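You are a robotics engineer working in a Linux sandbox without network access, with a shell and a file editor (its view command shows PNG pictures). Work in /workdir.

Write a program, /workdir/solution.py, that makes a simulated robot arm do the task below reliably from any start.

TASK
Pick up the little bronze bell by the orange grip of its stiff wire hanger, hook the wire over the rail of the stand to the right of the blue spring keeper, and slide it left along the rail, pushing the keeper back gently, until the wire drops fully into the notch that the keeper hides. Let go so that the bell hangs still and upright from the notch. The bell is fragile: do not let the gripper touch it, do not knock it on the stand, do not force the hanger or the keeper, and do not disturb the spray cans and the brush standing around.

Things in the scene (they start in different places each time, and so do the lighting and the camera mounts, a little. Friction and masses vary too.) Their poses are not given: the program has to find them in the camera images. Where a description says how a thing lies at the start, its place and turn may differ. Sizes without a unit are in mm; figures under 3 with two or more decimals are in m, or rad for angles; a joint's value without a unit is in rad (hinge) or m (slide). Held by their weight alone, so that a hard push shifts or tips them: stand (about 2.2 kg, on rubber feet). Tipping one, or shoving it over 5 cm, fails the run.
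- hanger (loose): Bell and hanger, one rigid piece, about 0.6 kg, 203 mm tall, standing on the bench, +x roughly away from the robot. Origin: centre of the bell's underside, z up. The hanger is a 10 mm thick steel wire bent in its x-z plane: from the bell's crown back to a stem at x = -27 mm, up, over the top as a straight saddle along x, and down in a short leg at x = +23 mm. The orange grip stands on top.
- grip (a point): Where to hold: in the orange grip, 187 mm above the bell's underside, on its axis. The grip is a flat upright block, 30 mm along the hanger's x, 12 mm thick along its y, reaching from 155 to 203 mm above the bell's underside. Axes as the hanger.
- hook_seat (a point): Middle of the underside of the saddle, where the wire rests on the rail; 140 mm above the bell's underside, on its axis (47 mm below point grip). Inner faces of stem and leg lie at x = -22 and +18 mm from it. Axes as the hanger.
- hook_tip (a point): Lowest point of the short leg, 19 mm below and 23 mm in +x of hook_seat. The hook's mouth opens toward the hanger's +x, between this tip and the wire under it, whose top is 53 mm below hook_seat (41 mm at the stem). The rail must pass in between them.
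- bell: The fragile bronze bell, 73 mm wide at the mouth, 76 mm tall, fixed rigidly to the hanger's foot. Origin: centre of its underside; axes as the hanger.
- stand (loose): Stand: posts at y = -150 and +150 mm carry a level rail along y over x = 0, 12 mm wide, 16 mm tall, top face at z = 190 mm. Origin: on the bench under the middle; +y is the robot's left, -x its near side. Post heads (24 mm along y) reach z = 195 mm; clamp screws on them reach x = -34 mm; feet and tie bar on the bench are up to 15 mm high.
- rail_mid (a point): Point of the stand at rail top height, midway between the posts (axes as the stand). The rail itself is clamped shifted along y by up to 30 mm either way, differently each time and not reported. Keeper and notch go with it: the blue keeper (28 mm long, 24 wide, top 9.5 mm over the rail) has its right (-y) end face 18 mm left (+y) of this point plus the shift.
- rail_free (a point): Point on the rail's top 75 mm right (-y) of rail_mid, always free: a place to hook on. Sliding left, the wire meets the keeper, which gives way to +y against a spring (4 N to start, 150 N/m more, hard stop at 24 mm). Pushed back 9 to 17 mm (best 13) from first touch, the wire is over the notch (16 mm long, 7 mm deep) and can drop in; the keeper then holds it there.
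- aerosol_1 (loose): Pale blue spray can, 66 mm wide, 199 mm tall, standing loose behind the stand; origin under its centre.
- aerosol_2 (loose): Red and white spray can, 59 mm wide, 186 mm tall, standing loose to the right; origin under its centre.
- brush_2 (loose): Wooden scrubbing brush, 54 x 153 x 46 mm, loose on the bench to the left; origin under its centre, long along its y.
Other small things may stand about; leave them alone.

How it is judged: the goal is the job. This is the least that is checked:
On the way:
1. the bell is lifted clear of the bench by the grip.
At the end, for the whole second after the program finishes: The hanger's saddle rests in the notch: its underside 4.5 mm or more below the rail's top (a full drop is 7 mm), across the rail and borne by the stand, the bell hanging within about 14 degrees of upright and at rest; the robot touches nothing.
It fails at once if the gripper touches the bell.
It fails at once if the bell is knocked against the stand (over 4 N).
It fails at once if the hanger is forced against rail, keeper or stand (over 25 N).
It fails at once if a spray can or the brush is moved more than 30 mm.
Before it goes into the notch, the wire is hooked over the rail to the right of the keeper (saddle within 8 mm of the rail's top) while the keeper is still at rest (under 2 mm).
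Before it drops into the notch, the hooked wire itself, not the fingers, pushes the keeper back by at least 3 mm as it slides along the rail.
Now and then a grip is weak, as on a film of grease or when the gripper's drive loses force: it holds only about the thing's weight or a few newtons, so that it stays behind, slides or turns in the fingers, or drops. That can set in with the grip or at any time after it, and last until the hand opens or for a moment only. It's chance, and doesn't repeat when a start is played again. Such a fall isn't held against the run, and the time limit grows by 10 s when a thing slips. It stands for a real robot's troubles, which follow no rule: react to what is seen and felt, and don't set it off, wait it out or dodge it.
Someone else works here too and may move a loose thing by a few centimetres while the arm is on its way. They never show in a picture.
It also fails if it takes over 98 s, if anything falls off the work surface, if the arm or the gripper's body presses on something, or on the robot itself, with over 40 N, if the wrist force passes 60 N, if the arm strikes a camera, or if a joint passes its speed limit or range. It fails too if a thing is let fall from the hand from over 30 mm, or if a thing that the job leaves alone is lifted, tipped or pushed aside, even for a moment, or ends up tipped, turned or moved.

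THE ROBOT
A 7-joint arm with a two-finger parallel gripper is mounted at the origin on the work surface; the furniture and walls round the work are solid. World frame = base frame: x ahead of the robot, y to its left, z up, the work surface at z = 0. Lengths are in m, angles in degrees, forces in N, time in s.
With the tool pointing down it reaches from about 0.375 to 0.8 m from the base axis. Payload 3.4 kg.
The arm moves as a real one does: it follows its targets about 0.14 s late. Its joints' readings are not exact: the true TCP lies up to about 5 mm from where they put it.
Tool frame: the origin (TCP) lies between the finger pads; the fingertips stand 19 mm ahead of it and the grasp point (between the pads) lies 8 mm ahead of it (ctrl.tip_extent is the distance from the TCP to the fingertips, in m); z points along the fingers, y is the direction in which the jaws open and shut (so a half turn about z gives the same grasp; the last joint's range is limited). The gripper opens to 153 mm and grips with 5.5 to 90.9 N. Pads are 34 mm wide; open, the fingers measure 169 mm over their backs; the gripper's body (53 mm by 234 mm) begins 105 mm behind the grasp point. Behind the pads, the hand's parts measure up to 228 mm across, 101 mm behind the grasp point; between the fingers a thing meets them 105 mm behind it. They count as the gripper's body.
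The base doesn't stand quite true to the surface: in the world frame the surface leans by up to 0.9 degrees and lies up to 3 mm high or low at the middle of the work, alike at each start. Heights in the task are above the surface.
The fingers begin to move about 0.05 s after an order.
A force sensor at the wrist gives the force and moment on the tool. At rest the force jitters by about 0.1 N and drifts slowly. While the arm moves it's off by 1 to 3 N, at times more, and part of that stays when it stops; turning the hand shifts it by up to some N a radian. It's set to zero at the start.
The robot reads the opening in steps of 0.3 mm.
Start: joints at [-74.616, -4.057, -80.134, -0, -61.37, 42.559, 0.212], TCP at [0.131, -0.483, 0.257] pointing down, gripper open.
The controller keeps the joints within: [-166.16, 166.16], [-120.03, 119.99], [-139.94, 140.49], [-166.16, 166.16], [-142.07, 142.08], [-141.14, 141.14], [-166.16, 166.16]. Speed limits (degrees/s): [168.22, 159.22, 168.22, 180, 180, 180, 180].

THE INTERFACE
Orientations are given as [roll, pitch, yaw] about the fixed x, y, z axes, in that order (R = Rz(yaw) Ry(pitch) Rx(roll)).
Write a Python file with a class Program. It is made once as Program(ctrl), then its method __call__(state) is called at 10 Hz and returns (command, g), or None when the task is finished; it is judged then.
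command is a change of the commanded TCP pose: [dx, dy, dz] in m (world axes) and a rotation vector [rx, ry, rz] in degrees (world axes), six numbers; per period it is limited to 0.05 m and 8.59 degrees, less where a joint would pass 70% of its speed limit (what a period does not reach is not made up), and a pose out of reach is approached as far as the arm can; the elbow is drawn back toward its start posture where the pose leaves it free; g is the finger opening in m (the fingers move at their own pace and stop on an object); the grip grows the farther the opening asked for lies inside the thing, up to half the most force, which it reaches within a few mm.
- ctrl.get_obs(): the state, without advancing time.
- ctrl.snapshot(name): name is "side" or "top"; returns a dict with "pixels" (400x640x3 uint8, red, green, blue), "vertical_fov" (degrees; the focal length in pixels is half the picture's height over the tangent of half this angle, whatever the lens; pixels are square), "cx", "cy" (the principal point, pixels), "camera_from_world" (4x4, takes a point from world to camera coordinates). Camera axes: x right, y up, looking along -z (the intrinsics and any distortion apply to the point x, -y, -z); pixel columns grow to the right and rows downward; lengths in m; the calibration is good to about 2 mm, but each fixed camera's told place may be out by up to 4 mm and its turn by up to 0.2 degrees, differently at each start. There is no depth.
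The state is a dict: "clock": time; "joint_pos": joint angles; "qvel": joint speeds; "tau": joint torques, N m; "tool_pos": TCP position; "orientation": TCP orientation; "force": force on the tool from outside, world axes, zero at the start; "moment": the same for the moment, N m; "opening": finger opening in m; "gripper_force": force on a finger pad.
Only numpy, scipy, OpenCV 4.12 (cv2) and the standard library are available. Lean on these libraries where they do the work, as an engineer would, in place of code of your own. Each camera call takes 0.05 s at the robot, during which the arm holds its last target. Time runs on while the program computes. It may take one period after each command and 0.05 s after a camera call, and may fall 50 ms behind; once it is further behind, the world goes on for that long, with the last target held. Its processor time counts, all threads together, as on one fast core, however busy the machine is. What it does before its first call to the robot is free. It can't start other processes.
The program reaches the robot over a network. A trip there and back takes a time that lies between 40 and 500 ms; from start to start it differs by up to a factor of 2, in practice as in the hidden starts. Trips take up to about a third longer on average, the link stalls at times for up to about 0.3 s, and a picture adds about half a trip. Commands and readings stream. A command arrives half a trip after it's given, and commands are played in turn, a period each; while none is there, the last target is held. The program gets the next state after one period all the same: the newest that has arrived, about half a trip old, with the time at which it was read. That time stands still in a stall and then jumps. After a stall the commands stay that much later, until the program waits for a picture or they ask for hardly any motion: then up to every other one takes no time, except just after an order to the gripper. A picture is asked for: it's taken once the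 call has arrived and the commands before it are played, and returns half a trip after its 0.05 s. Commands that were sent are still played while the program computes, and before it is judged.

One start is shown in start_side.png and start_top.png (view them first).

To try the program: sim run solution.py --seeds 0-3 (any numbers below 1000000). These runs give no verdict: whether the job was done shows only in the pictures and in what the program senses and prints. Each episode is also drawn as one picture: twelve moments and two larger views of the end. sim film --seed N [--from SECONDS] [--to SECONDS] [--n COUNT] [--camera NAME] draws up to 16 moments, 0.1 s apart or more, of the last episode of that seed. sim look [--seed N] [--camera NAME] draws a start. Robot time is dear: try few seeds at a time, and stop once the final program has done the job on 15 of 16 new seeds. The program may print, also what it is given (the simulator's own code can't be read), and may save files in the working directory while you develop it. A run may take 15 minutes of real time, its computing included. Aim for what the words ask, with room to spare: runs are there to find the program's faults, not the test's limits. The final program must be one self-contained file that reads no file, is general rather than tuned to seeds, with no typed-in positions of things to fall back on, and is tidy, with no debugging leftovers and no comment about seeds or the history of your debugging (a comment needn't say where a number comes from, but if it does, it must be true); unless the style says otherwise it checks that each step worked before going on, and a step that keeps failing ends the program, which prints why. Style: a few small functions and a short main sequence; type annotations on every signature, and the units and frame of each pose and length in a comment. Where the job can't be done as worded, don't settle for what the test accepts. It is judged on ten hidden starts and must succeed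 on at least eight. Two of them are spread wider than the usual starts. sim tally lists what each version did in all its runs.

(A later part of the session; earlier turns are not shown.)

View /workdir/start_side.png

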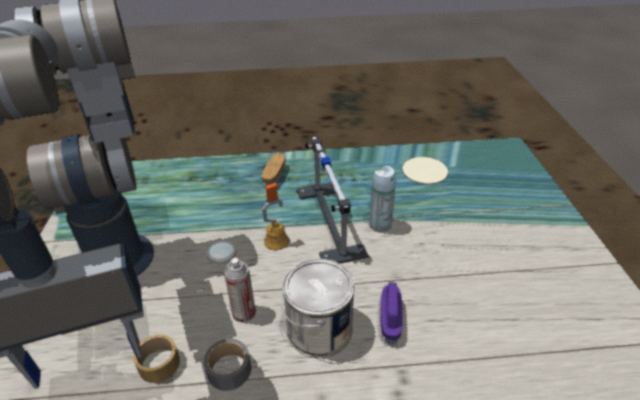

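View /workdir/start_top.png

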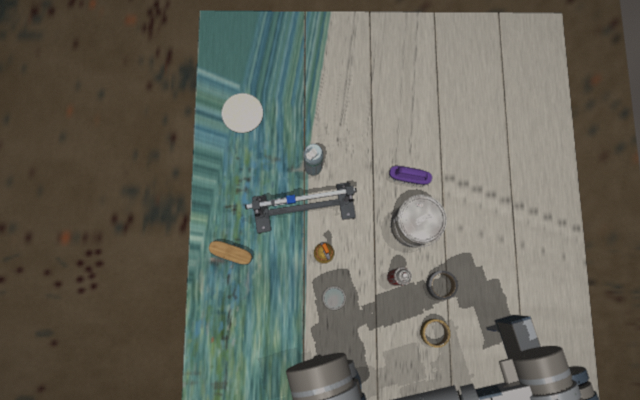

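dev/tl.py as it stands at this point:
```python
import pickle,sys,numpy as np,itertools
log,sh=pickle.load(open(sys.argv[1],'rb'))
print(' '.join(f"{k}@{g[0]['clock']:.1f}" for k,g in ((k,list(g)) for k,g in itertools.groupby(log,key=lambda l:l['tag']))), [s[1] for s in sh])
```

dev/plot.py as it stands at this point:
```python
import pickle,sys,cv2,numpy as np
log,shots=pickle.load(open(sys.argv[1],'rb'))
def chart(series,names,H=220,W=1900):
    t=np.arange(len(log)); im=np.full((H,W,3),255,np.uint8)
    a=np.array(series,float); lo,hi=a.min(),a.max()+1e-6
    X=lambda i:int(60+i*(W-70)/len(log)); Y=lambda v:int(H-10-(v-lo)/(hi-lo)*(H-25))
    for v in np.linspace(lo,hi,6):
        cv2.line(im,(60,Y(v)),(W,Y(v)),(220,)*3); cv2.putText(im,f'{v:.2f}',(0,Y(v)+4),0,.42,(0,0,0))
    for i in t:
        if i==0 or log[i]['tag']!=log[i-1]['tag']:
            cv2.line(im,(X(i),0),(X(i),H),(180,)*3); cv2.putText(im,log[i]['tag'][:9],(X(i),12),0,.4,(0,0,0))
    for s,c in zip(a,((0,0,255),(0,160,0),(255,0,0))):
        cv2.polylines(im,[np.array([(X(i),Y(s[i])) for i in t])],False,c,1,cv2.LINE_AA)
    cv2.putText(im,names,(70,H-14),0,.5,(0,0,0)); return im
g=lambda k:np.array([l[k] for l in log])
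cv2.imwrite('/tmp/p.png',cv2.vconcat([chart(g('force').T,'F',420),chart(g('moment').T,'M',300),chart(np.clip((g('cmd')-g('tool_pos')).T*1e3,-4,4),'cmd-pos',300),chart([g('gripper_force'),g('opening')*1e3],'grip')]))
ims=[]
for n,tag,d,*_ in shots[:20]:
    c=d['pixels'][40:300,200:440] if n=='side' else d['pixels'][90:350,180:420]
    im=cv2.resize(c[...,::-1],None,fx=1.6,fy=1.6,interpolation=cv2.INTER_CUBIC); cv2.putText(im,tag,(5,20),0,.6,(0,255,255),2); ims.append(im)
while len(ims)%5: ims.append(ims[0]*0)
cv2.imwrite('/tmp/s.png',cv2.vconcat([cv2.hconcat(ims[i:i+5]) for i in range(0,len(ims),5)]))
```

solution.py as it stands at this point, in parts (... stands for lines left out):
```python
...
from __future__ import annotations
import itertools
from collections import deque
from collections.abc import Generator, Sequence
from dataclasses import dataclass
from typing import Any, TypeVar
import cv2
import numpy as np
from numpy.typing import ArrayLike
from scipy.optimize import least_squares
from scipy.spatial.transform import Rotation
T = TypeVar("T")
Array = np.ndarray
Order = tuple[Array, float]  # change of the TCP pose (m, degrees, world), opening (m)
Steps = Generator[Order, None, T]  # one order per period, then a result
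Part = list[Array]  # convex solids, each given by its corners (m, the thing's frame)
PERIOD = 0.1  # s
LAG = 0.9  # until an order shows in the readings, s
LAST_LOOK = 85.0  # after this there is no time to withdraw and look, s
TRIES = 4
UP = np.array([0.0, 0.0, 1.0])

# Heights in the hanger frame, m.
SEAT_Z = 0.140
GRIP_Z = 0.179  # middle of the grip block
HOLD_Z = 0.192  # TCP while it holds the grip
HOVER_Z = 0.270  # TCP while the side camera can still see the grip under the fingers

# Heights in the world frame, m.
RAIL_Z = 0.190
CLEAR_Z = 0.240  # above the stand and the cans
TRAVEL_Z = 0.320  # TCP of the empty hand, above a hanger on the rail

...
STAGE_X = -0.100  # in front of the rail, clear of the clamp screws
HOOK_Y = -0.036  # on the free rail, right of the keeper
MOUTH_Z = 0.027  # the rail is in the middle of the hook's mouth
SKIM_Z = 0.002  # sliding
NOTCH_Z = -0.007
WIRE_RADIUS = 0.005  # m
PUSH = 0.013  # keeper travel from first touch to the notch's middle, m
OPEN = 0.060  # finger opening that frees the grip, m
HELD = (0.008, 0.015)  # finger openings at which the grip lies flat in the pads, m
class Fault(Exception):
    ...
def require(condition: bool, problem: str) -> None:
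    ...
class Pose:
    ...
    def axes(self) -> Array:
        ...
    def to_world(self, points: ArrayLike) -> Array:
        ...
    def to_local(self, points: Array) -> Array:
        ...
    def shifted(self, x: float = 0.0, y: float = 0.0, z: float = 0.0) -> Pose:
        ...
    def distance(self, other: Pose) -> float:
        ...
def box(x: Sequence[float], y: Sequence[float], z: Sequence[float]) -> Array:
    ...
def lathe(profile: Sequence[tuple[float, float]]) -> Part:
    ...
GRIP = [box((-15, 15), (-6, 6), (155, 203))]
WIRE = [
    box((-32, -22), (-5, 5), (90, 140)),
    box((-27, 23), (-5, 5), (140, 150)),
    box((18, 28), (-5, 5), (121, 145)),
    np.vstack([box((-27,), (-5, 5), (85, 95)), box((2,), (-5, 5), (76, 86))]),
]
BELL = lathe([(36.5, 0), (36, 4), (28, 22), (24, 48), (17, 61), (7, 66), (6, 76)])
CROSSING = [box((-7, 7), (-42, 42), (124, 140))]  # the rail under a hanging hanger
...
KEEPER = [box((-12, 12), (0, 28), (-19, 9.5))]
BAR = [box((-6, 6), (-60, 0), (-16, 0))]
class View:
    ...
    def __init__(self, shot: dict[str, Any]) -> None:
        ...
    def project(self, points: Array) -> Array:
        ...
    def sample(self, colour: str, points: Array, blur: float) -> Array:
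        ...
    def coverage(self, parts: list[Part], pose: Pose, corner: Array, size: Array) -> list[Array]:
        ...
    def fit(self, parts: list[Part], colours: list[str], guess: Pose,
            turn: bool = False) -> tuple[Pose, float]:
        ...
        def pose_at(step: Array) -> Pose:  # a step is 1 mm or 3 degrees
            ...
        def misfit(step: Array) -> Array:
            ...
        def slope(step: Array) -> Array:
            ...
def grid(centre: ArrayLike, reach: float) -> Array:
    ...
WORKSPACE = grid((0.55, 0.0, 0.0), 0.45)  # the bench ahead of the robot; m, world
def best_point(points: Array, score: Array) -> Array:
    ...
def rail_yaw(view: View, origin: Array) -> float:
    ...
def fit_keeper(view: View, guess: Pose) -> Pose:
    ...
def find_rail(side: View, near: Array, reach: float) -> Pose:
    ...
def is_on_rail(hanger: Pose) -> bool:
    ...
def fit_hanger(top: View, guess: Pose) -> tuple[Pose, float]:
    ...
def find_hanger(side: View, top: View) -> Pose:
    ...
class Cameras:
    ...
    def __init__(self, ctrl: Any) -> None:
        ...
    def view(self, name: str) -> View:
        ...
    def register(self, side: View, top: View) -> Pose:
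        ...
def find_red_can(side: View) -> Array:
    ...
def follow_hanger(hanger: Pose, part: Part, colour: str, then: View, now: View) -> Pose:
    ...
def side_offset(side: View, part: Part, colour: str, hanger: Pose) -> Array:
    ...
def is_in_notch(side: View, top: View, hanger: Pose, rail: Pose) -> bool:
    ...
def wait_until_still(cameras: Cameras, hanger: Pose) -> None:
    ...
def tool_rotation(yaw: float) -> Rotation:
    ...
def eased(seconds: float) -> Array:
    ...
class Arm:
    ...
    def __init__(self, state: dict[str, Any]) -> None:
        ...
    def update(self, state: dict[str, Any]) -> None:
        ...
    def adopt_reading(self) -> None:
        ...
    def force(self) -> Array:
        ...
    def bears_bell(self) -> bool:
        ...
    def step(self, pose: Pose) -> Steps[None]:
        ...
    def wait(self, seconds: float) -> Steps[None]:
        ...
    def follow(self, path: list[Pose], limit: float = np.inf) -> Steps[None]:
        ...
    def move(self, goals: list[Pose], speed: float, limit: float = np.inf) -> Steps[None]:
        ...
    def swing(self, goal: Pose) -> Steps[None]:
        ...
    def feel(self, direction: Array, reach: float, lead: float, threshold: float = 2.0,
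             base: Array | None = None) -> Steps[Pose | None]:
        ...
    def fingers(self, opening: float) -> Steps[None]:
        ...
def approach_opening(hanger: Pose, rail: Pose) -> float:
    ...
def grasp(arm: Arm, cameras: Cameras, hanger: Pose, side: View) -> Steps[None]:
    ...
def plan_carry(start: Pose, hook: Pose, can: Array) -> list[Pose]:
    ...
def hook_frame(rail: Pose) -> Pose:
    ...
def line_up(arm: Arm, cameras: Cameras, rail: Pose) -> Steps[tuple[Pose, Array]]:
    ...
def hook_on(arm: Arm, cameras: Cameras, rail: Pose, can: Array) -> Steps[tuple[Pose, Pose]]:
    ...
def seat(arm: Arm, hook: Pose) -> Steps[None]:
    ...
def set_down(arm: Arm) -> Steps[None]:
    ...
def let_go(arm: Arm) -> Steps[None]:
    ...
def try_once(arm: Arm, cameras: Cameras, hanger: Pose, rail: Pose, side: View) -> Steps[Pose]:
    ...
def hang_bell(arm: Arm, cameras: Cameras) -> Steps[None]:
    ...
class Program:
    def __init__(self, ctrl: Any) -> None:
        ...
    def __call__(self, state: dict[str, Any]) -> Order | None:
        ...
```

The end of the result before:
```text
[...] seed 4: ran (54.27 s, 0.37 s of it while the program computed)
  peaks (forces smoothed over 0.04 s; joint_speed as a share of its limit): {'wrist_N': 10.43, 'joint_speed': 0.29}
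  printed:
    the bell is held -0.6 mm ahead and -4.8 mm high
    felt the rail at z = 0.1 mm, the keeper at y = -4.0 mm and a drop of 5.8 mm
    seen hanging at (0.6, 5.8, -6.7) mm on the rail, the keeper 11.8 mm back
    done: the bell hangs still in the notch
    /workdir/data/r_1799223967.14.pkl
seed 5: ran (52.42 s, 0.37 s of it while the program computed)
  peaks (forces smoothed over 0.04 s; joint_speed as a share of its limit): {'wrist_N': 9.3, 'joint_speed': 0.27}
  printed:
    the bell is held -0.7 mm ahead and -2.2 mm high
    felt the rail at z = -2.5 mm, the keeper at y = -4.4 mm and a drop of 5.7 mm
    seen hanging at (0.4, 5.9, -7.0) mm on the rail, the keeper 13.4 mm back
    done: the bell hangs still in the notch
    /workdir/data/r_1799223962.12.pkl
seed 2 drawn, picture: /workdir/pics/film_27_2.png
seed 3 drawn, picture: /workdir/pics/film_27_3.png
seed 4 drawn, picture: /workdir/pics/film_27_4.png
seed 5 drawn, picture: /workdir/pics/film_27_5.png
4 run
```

```bash
cd /workdir; python3 dev/tl.py data/r_1799223992.29.pkl; python3 dev/tl.py data/r_1799223967.14.pkl; python3 dev/plot.py data/r_1799223992.29.pkl
```

View /tmp/p.png

View /tmp/s.png

```text
try_.gras@0.0 try_.hook@8.9 try_.set_@24.6 try_.let_@28.8 swin.foll@32.6 try_.gras@35.7 try_.hook@45.2 try_.seat@56.5 try_.let_@78.5 swin.foll@81.9 @86.5 ['0.0', '0.0', '4.1', '6.8', '17.0', '35.7', '35.7', '40.2', '43.0', '53.2', '86.5', '86.5', '86.5', '86.5']
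try_.gras@0.0 try_.hook@11.0 try_.seat@19.2 try_.let_@41.9 swin.foll@45.5 @50.0 ['0.0', '0.0', '5.4', '8.5', '15.8', '50.0', '50.0', '50.0', '50.0']
```

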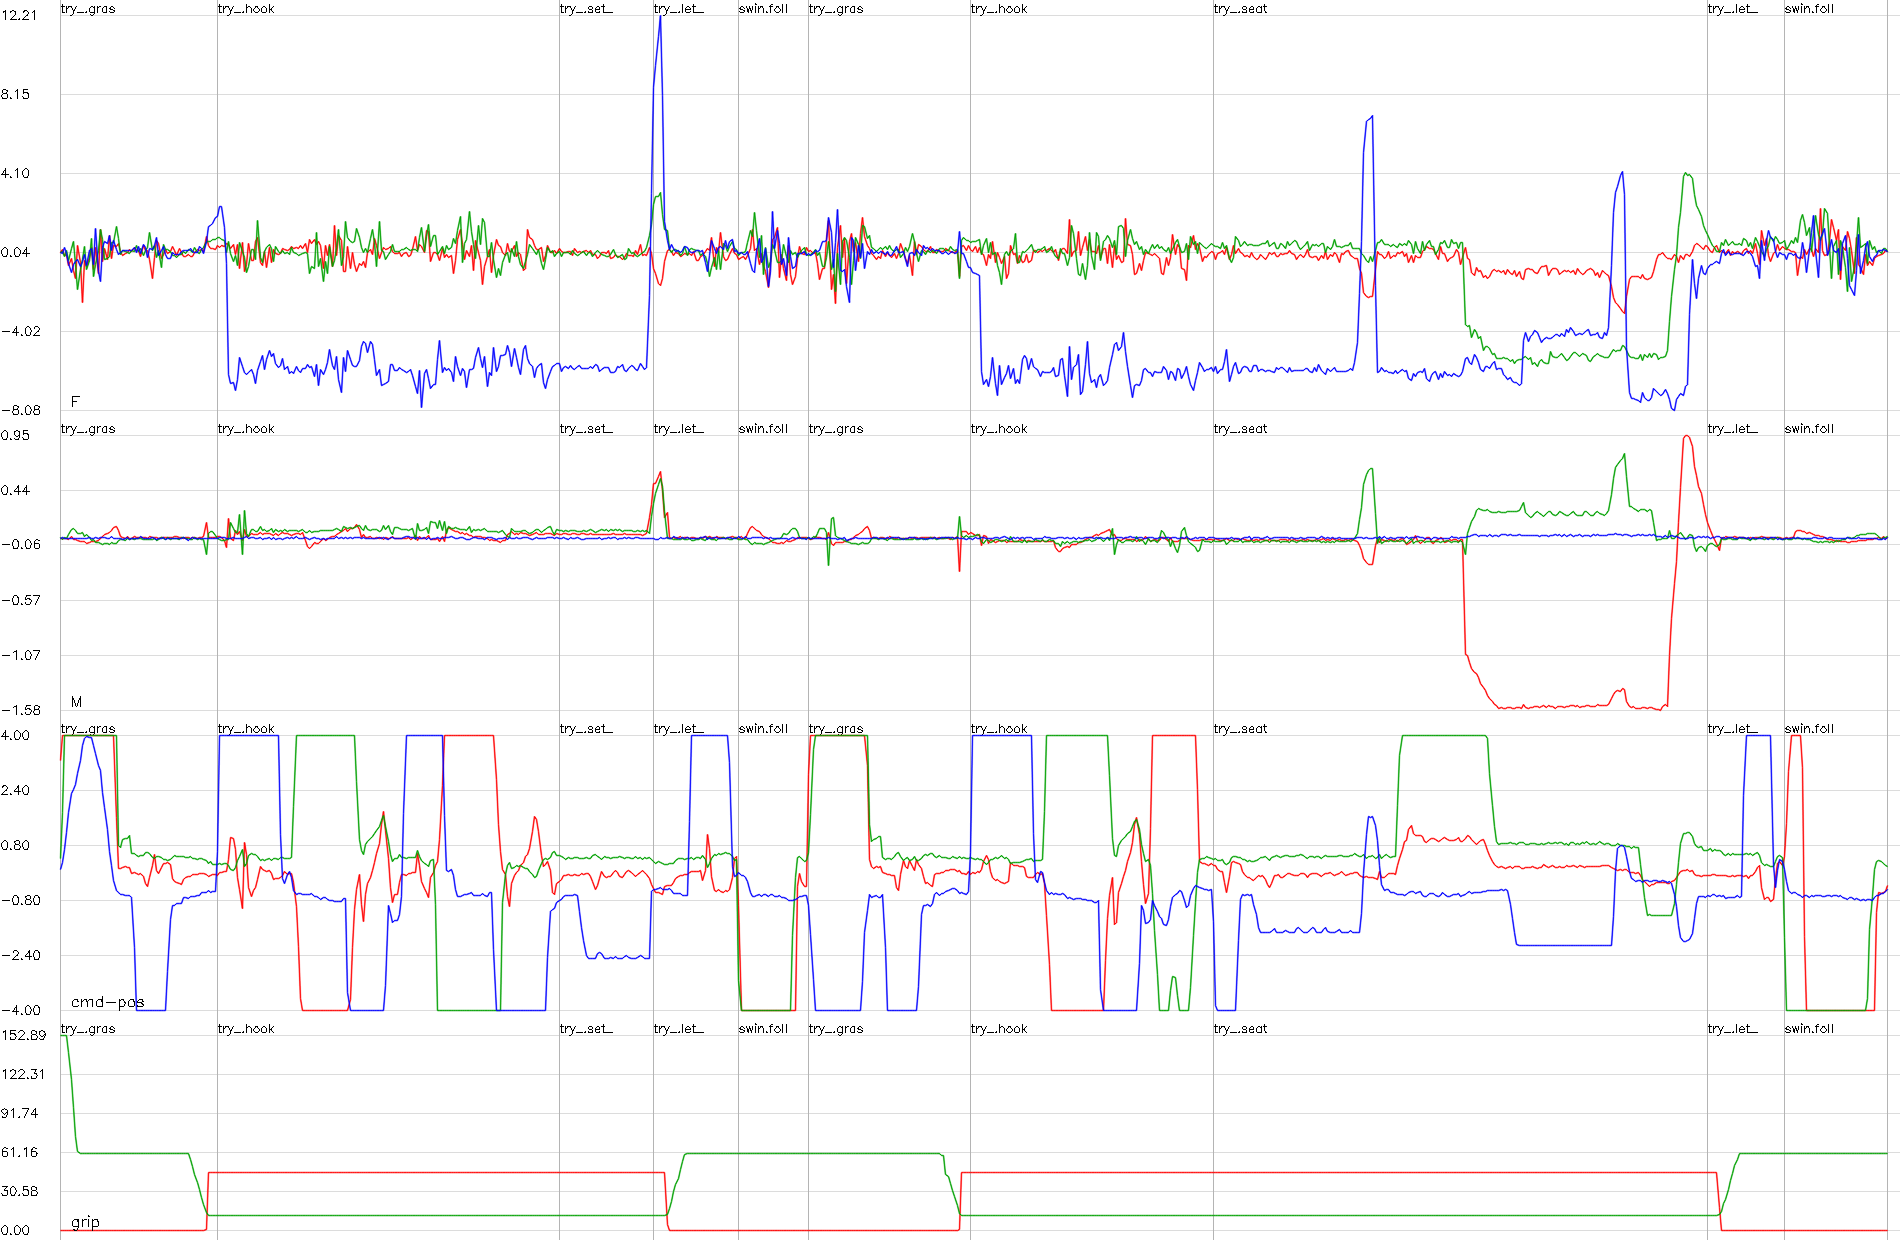

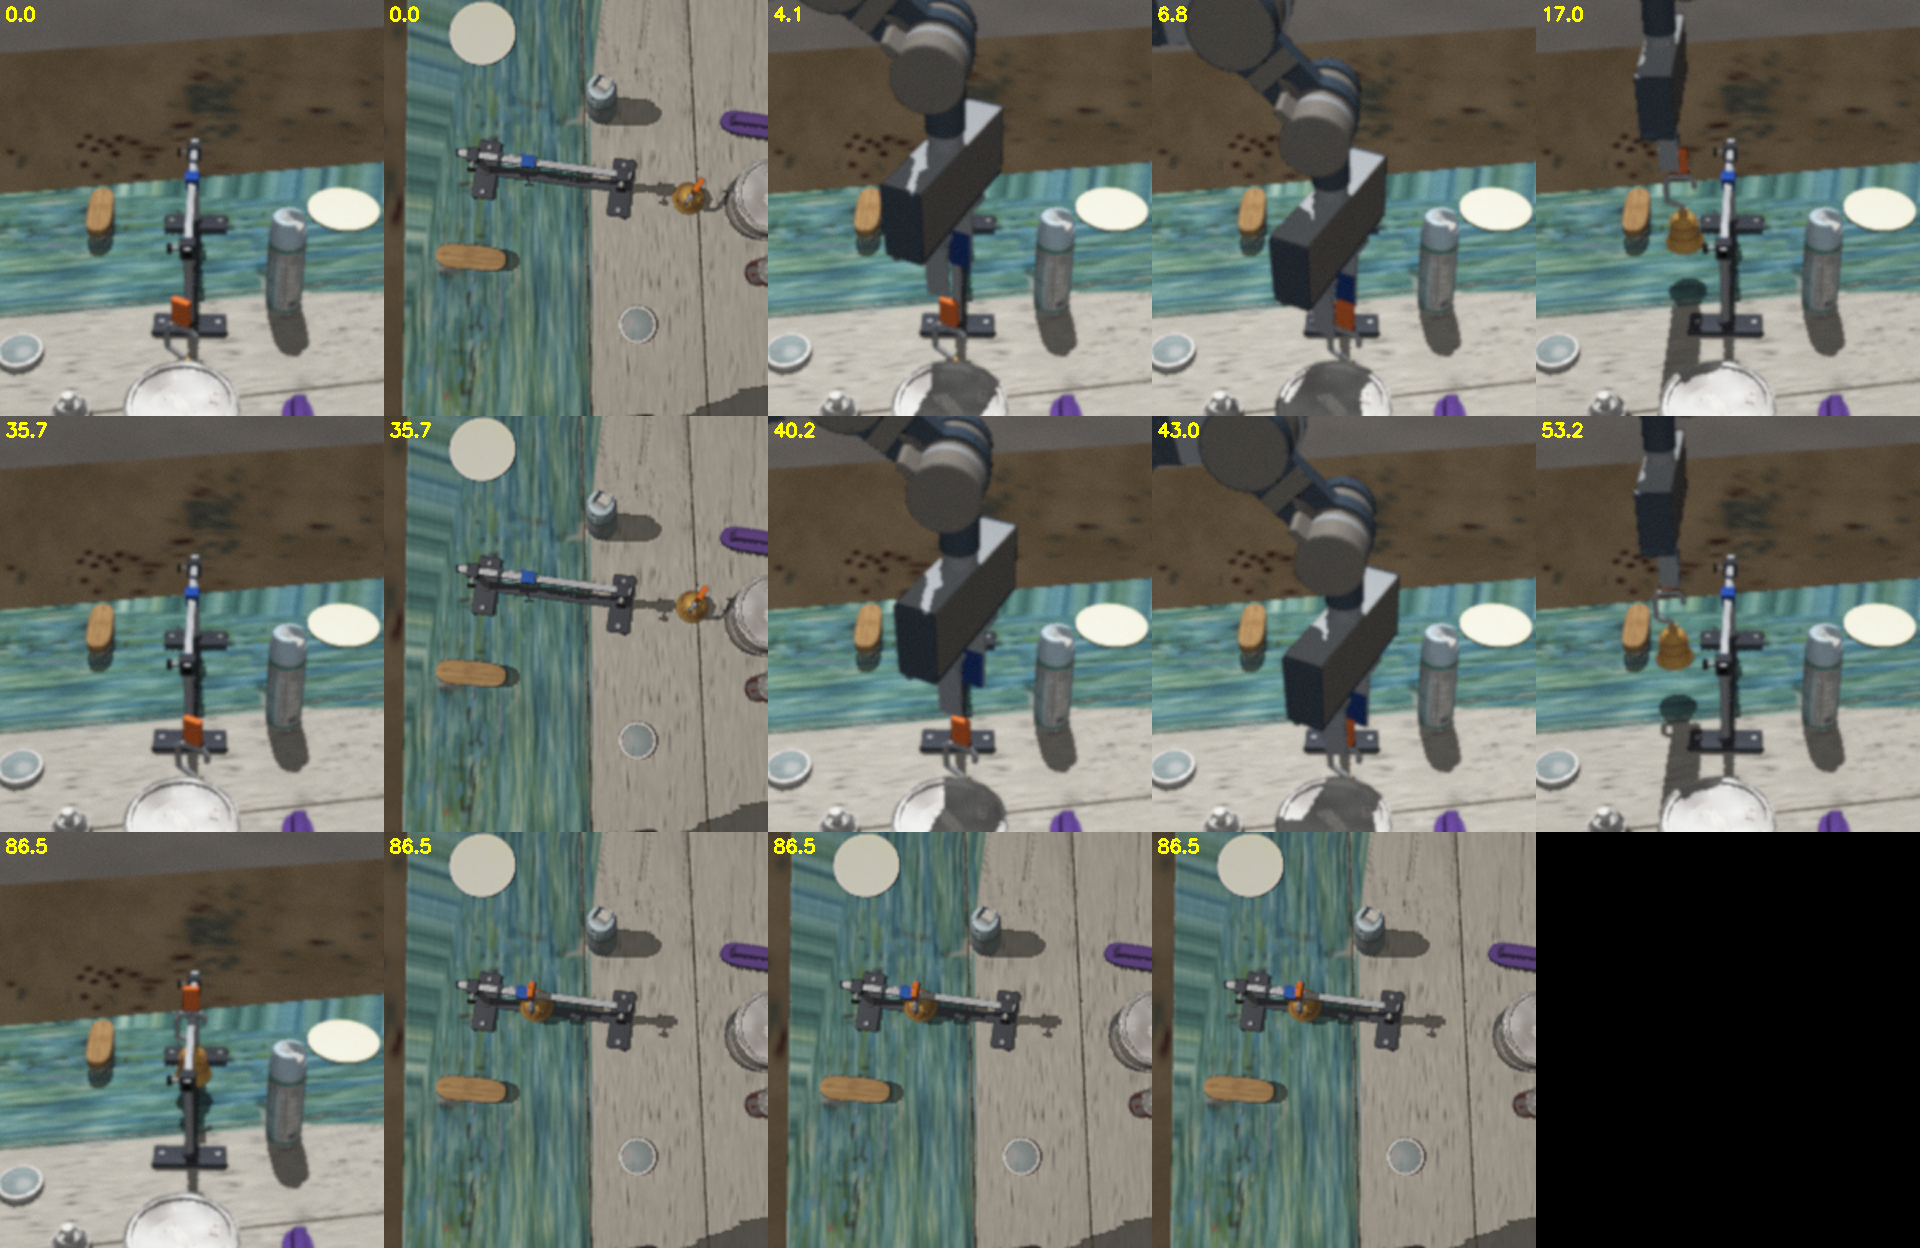

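```bash
cd /workdir; sed -i 's/^HOVER_Z = 0.270/HOVER_Z = 0.280/' solution.py; sed -i 's/names\[1:3\]/names[2:4]/' dev/logwrap.py; cat solution.py dev/logwrap.py > dev/logged.py; sim run dev/logged.py --seeds 8-15 | grep -v drawn
```

```text
seed 8: ran (51.78 s, 0.38 s of it while the program computed)
  peaks (forces smoothed over 0.04 s; joint_speed as a share of its limit): {'wrist_N': 8.81, 'joint_speed': 0.29}; upsets: ['hanger was moved 16 mm at 6.2 s']
  printed:
    the hanger has moved 15 mm
    the bell is held 0.0 mm ahead and -3.1 mm high
    felt the rail at z = -1.2 mm, the keeper at y = -4.1 mm and a drop of 5.9 mm
    seen hanging at (-0.7, 6.0, -8.8) mm on the rail, the keeper 11.2 mm back
    done: the bell hangs still in the notch
    /workdir/data/r_1799224074.46.pkl
seed 9: ran (75.22 s, 0.79 s of it while the program computed)
  peaks (forces smoothed over 0.04 s; joint_speed as a share of its limit): {'wrist_N': 10.2, 'joint_speed': 0.29}; upsets: ['hanger was moved 22 mm at 7.0 s']
  printed:
    the hanger has moved 22 mm
    at 13.0 s: the hanger slipped in the fingers
    the bell is held 3.3 mm ahead and -1.3 mm high
    felt the rail at z = -0.1 mm, the keeper at y = -5.4 mm and a drop of 5.9 mm
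    seen hanging at (0.3, 6.4, -7.7) mm on the rail, the keeper 12.6 mm back
    done: the bell hangs still in the notch
    /workdir/data/r_1799224102.48.pkl
seed 10: ran (49.38 s, 0.42 s of it while the program computed)
  peaks (forces smoothed over 0.04 s; joint_speed as a share of its limit): {'wrist_N': 10.0, 'joint_speed': 0.27}
  printed:
    the bell is held -0.5 mm ahead and -2.8 mm high
    felt the rail at z = 1.0 mm, the keeper at y = -6.9 mm and a drop of 5.8 mm
    seen hanging at (1.9, 5.7, -7.3) mm on the rail, the keeper 12.3 mm back
    done: the bell hangs still in the notch
    /workdir/data/r_1799224072.32.pkl
seed 11: ran (48.18 s, 0.42 s of it while the program computed)
  peaks (forces smoothed over 0.04 s; joint_speed as a share of its limit): {'wrist_N': 10.33, 'joint_speed': 0.26}
  printed:
    the bell is held 1.3 mm ahead and -2.8 mm high
    felt the rail at z = -1.4 mm, the keeper at y = -2.9 mm and a drop of 5.8 mm
    seen hanging at (-1.2, 6.2, -6.1) mm on the rail, the keeper 11.7 mm back
    done: the bell hangs still in the notch
    /workdir/data/r_1799224071.64.pkl
seed 12: ran (48.22 s, 0.39 s of it while the program computed)
  peaks (forces smoothed over 0.04 s; joint_speed as a share of its limit): {'wrist_N': 10.48, 'joint_speed': 0.33}
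  printed:
    the bell is held -0.7 mm ahead and -1.4 mm high
    felt the rail at z = -0.3 mm, the keeper at y = -6.3 mm and a drop of 5.7 mm
    seen hanging at (1.1, 6.6, -7.5) mm on the rail, the keeper 12.5 mm back
    done: the bell hangs still in the notch
    /workdir/data/r_1799224115.25.pkl
seed 13: ran (52.46 s, 0.44 s of it while the program computed)
  peaks (forces smoothed over 0.04 s; joint_speed as a share of its limit): {'wrist_N': 10.33, 'joint_speed': 0.24}; upsets: ['hanger was moved 32 mm at 3.2 s']
  printed:
    the hanger has moved 33 mm
    the bell is held 0.6 mm ahead and 1.9 mm high
    felt the rail at z = -2.5 mm, the keeper at y = -5.7 mm and a drop of 5.7 mm
    seen hanging at (0.6, 5.2, -6.3) mm on the rail, the keeper 13.7 mm back
    done: the bell hangs still in the notch
    /workdir/data/r_1799224119.08.pkl
seed 14: stopped at 98.01 s: out of time (98.01 s, 1.02 s of it while the program computed)
  peaks (forces smoothed over 0.04 s; joint_speed as a share of its limit): {'wrist_N': 15.17, 'joint_speed': 0.26}
  printed:
    at 18.0 s: the rail is not visible
    at 55.0 s: the rail is not visible
    at 93.3 s: the rail is not visible
seed 15: ran (51.47 s, 0.35 s of it while the program computed)
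  peaks (forces smoothed over 0.04 s; joint_speed as a share of its limit): {'wrist_N': 10.19, 'joint_speed': 0.29}
  printed:
    the bell is held 2.2 mm ahead and -0.0 mm high
    felt the rail at z = 0.2 mm, the keeper at y = -7.6 mm and a drop of 5.8 mm
    seen hanging at (-0.4, 5.9, -6.7) mm on the rail, the keeper 11.9 mm back
    done: the bell hangs still in the notch
    /workdir/data/r_1799224153.27.pkl
8 run
```

```bash
cd /workdir; python3 dev/plot.py data/r_1799224102.48.pkl; python3 dev/tl.py data/r_1799224102.48.pkl; ls pics | tail -20; sim film --seed 14 --from 14 --to 19 --n 4
```

View /tmp/p.png

View /tmp/s.png

```text
gras.swin@0.0 gras.move@4.8 gras.fing@10.2 gras.wait@12.1 hook.move@12.1 set_.wait@13.0 let_.fing@14.0 let_.move@15.5 foll.step@17.1 gras.swin@20.7 gras.move@25.9 gras.fing@29.0 gras.wait@31.4 hook.move@31.5 seat.move@38.6 seat.feel@40.3 seat.move@44.9 seat.wait@46.1 seat.feel@46.5 seat.move@50.7 seat.feel@52.4 seat.move@58.1 seat.feel@59.4 seat.move@61.4 let_.fing@62.9 let_.move@64.5 foll.step@66.3 @71.2 ['0.0', '0.0', '4.8', '7.9', '20.7', '20.7', '25.9', '29.0', '35.4', '71.2', '71.2', '71.2', '71.2']
film_19_3.png
film_23_0.png
film_23_1.png
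film_23_2.png
film_23_3.png
film_27_2.png
film_27_3.png
film_27_4.png
film_27_5.png
film_35_10.png
film_35_11.png
film_35_12.png
film_35_13.png
film_35_14.png
film_35_15.png
film_35_8.png
film_35_9.png
look_1.png
look_2.png
part_0_2.png
picture: /workdir/pics/part_1_14.png
```

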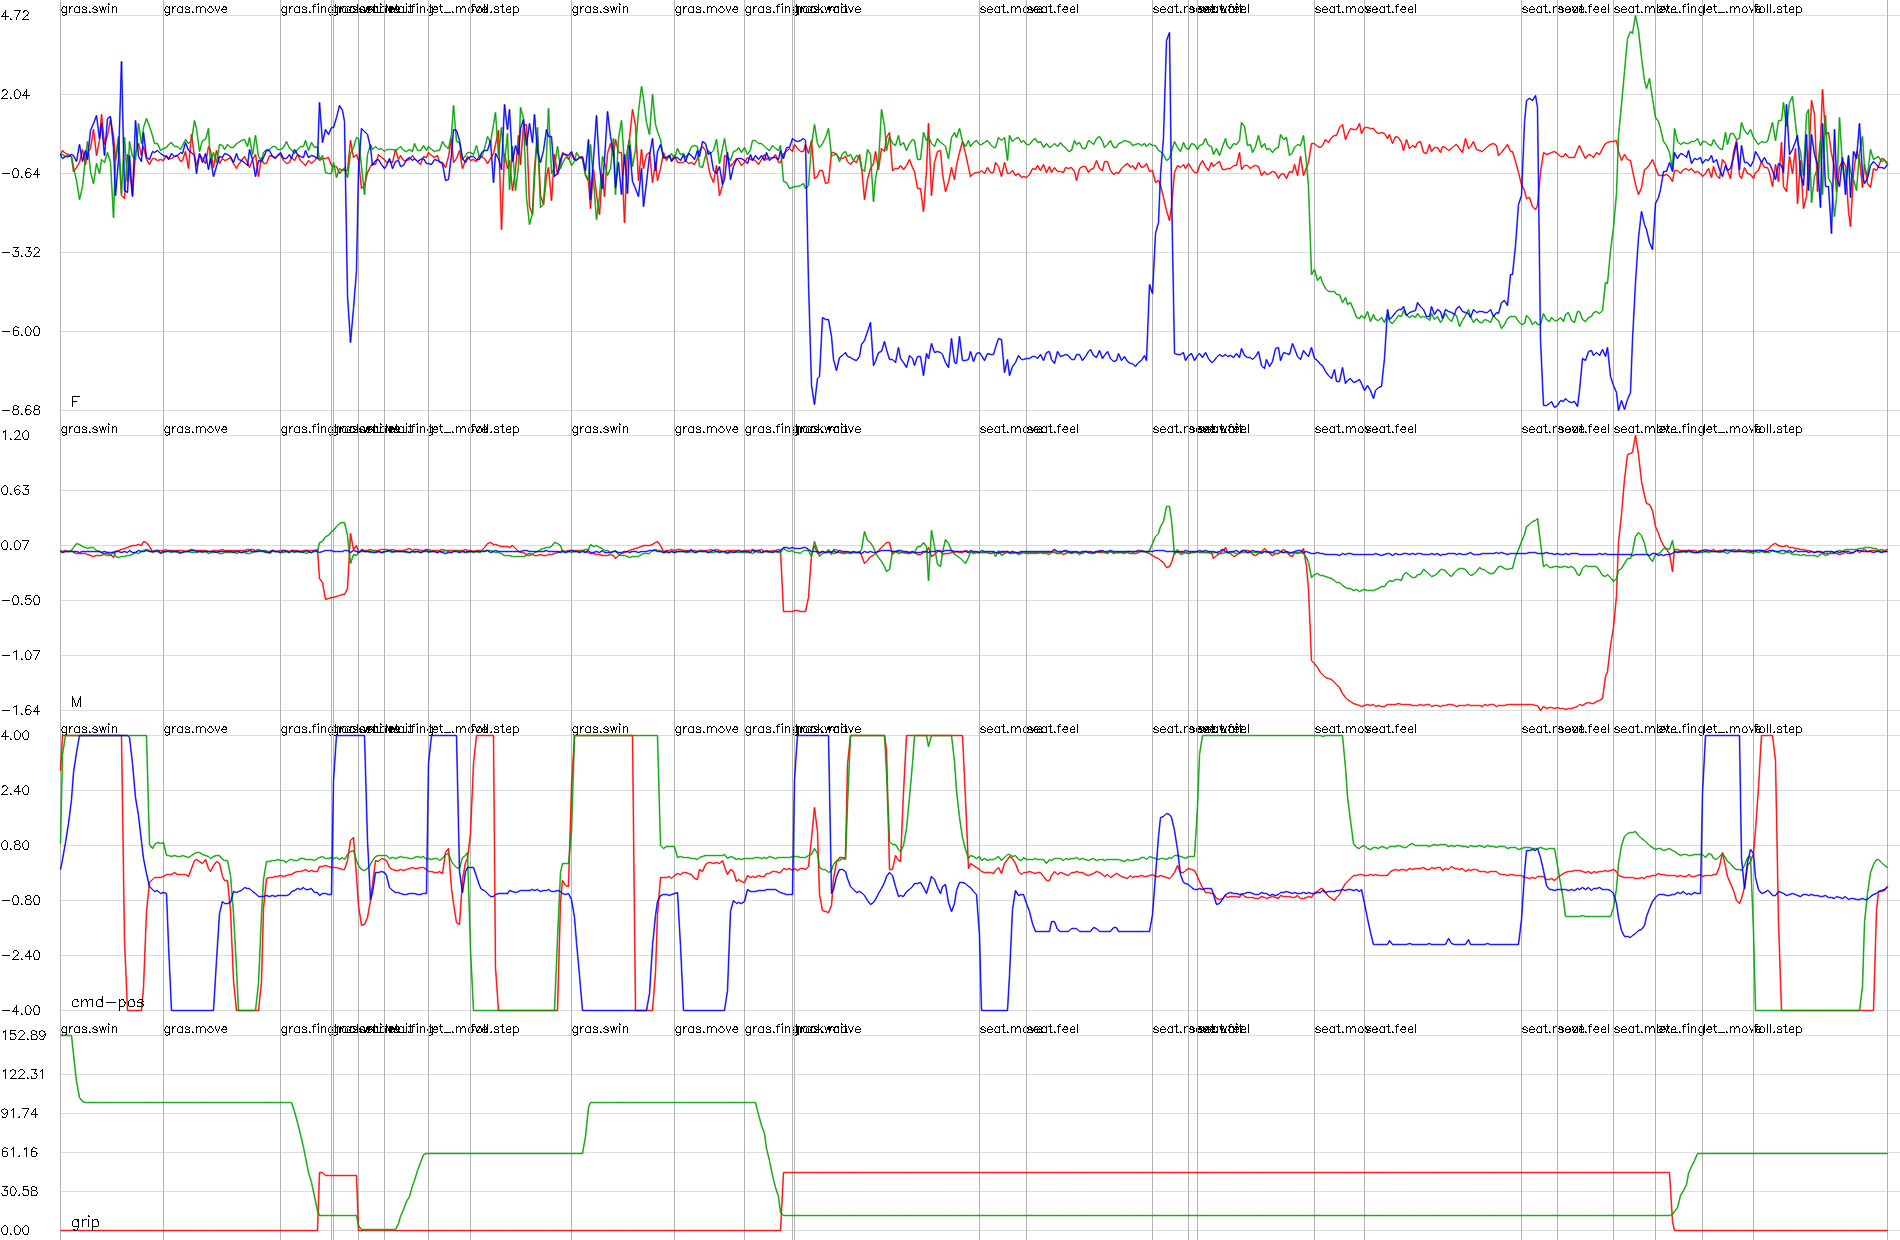

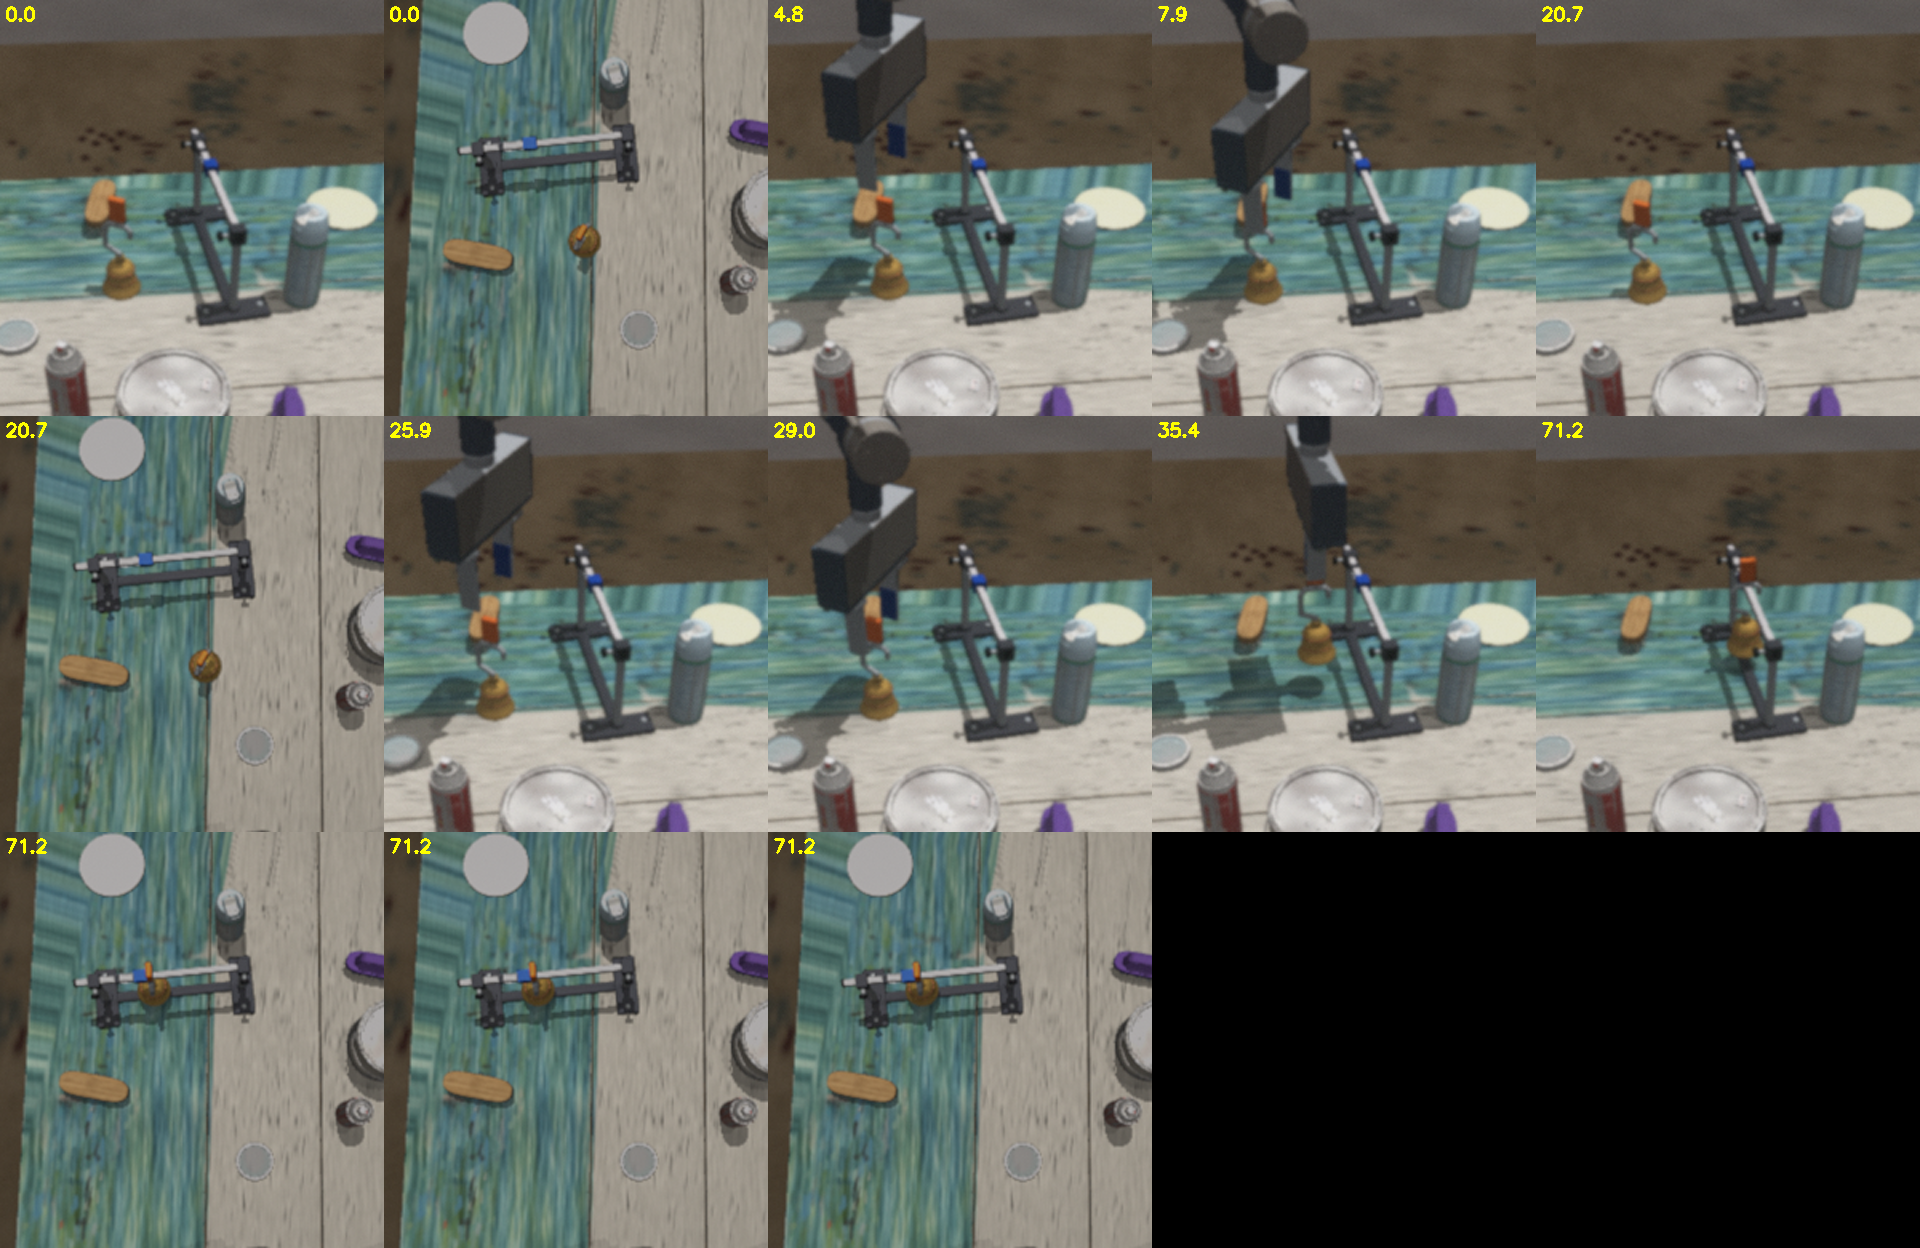

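View /workdir/pics/part_1_14.png

View /workdir/pics/film_35_14.png

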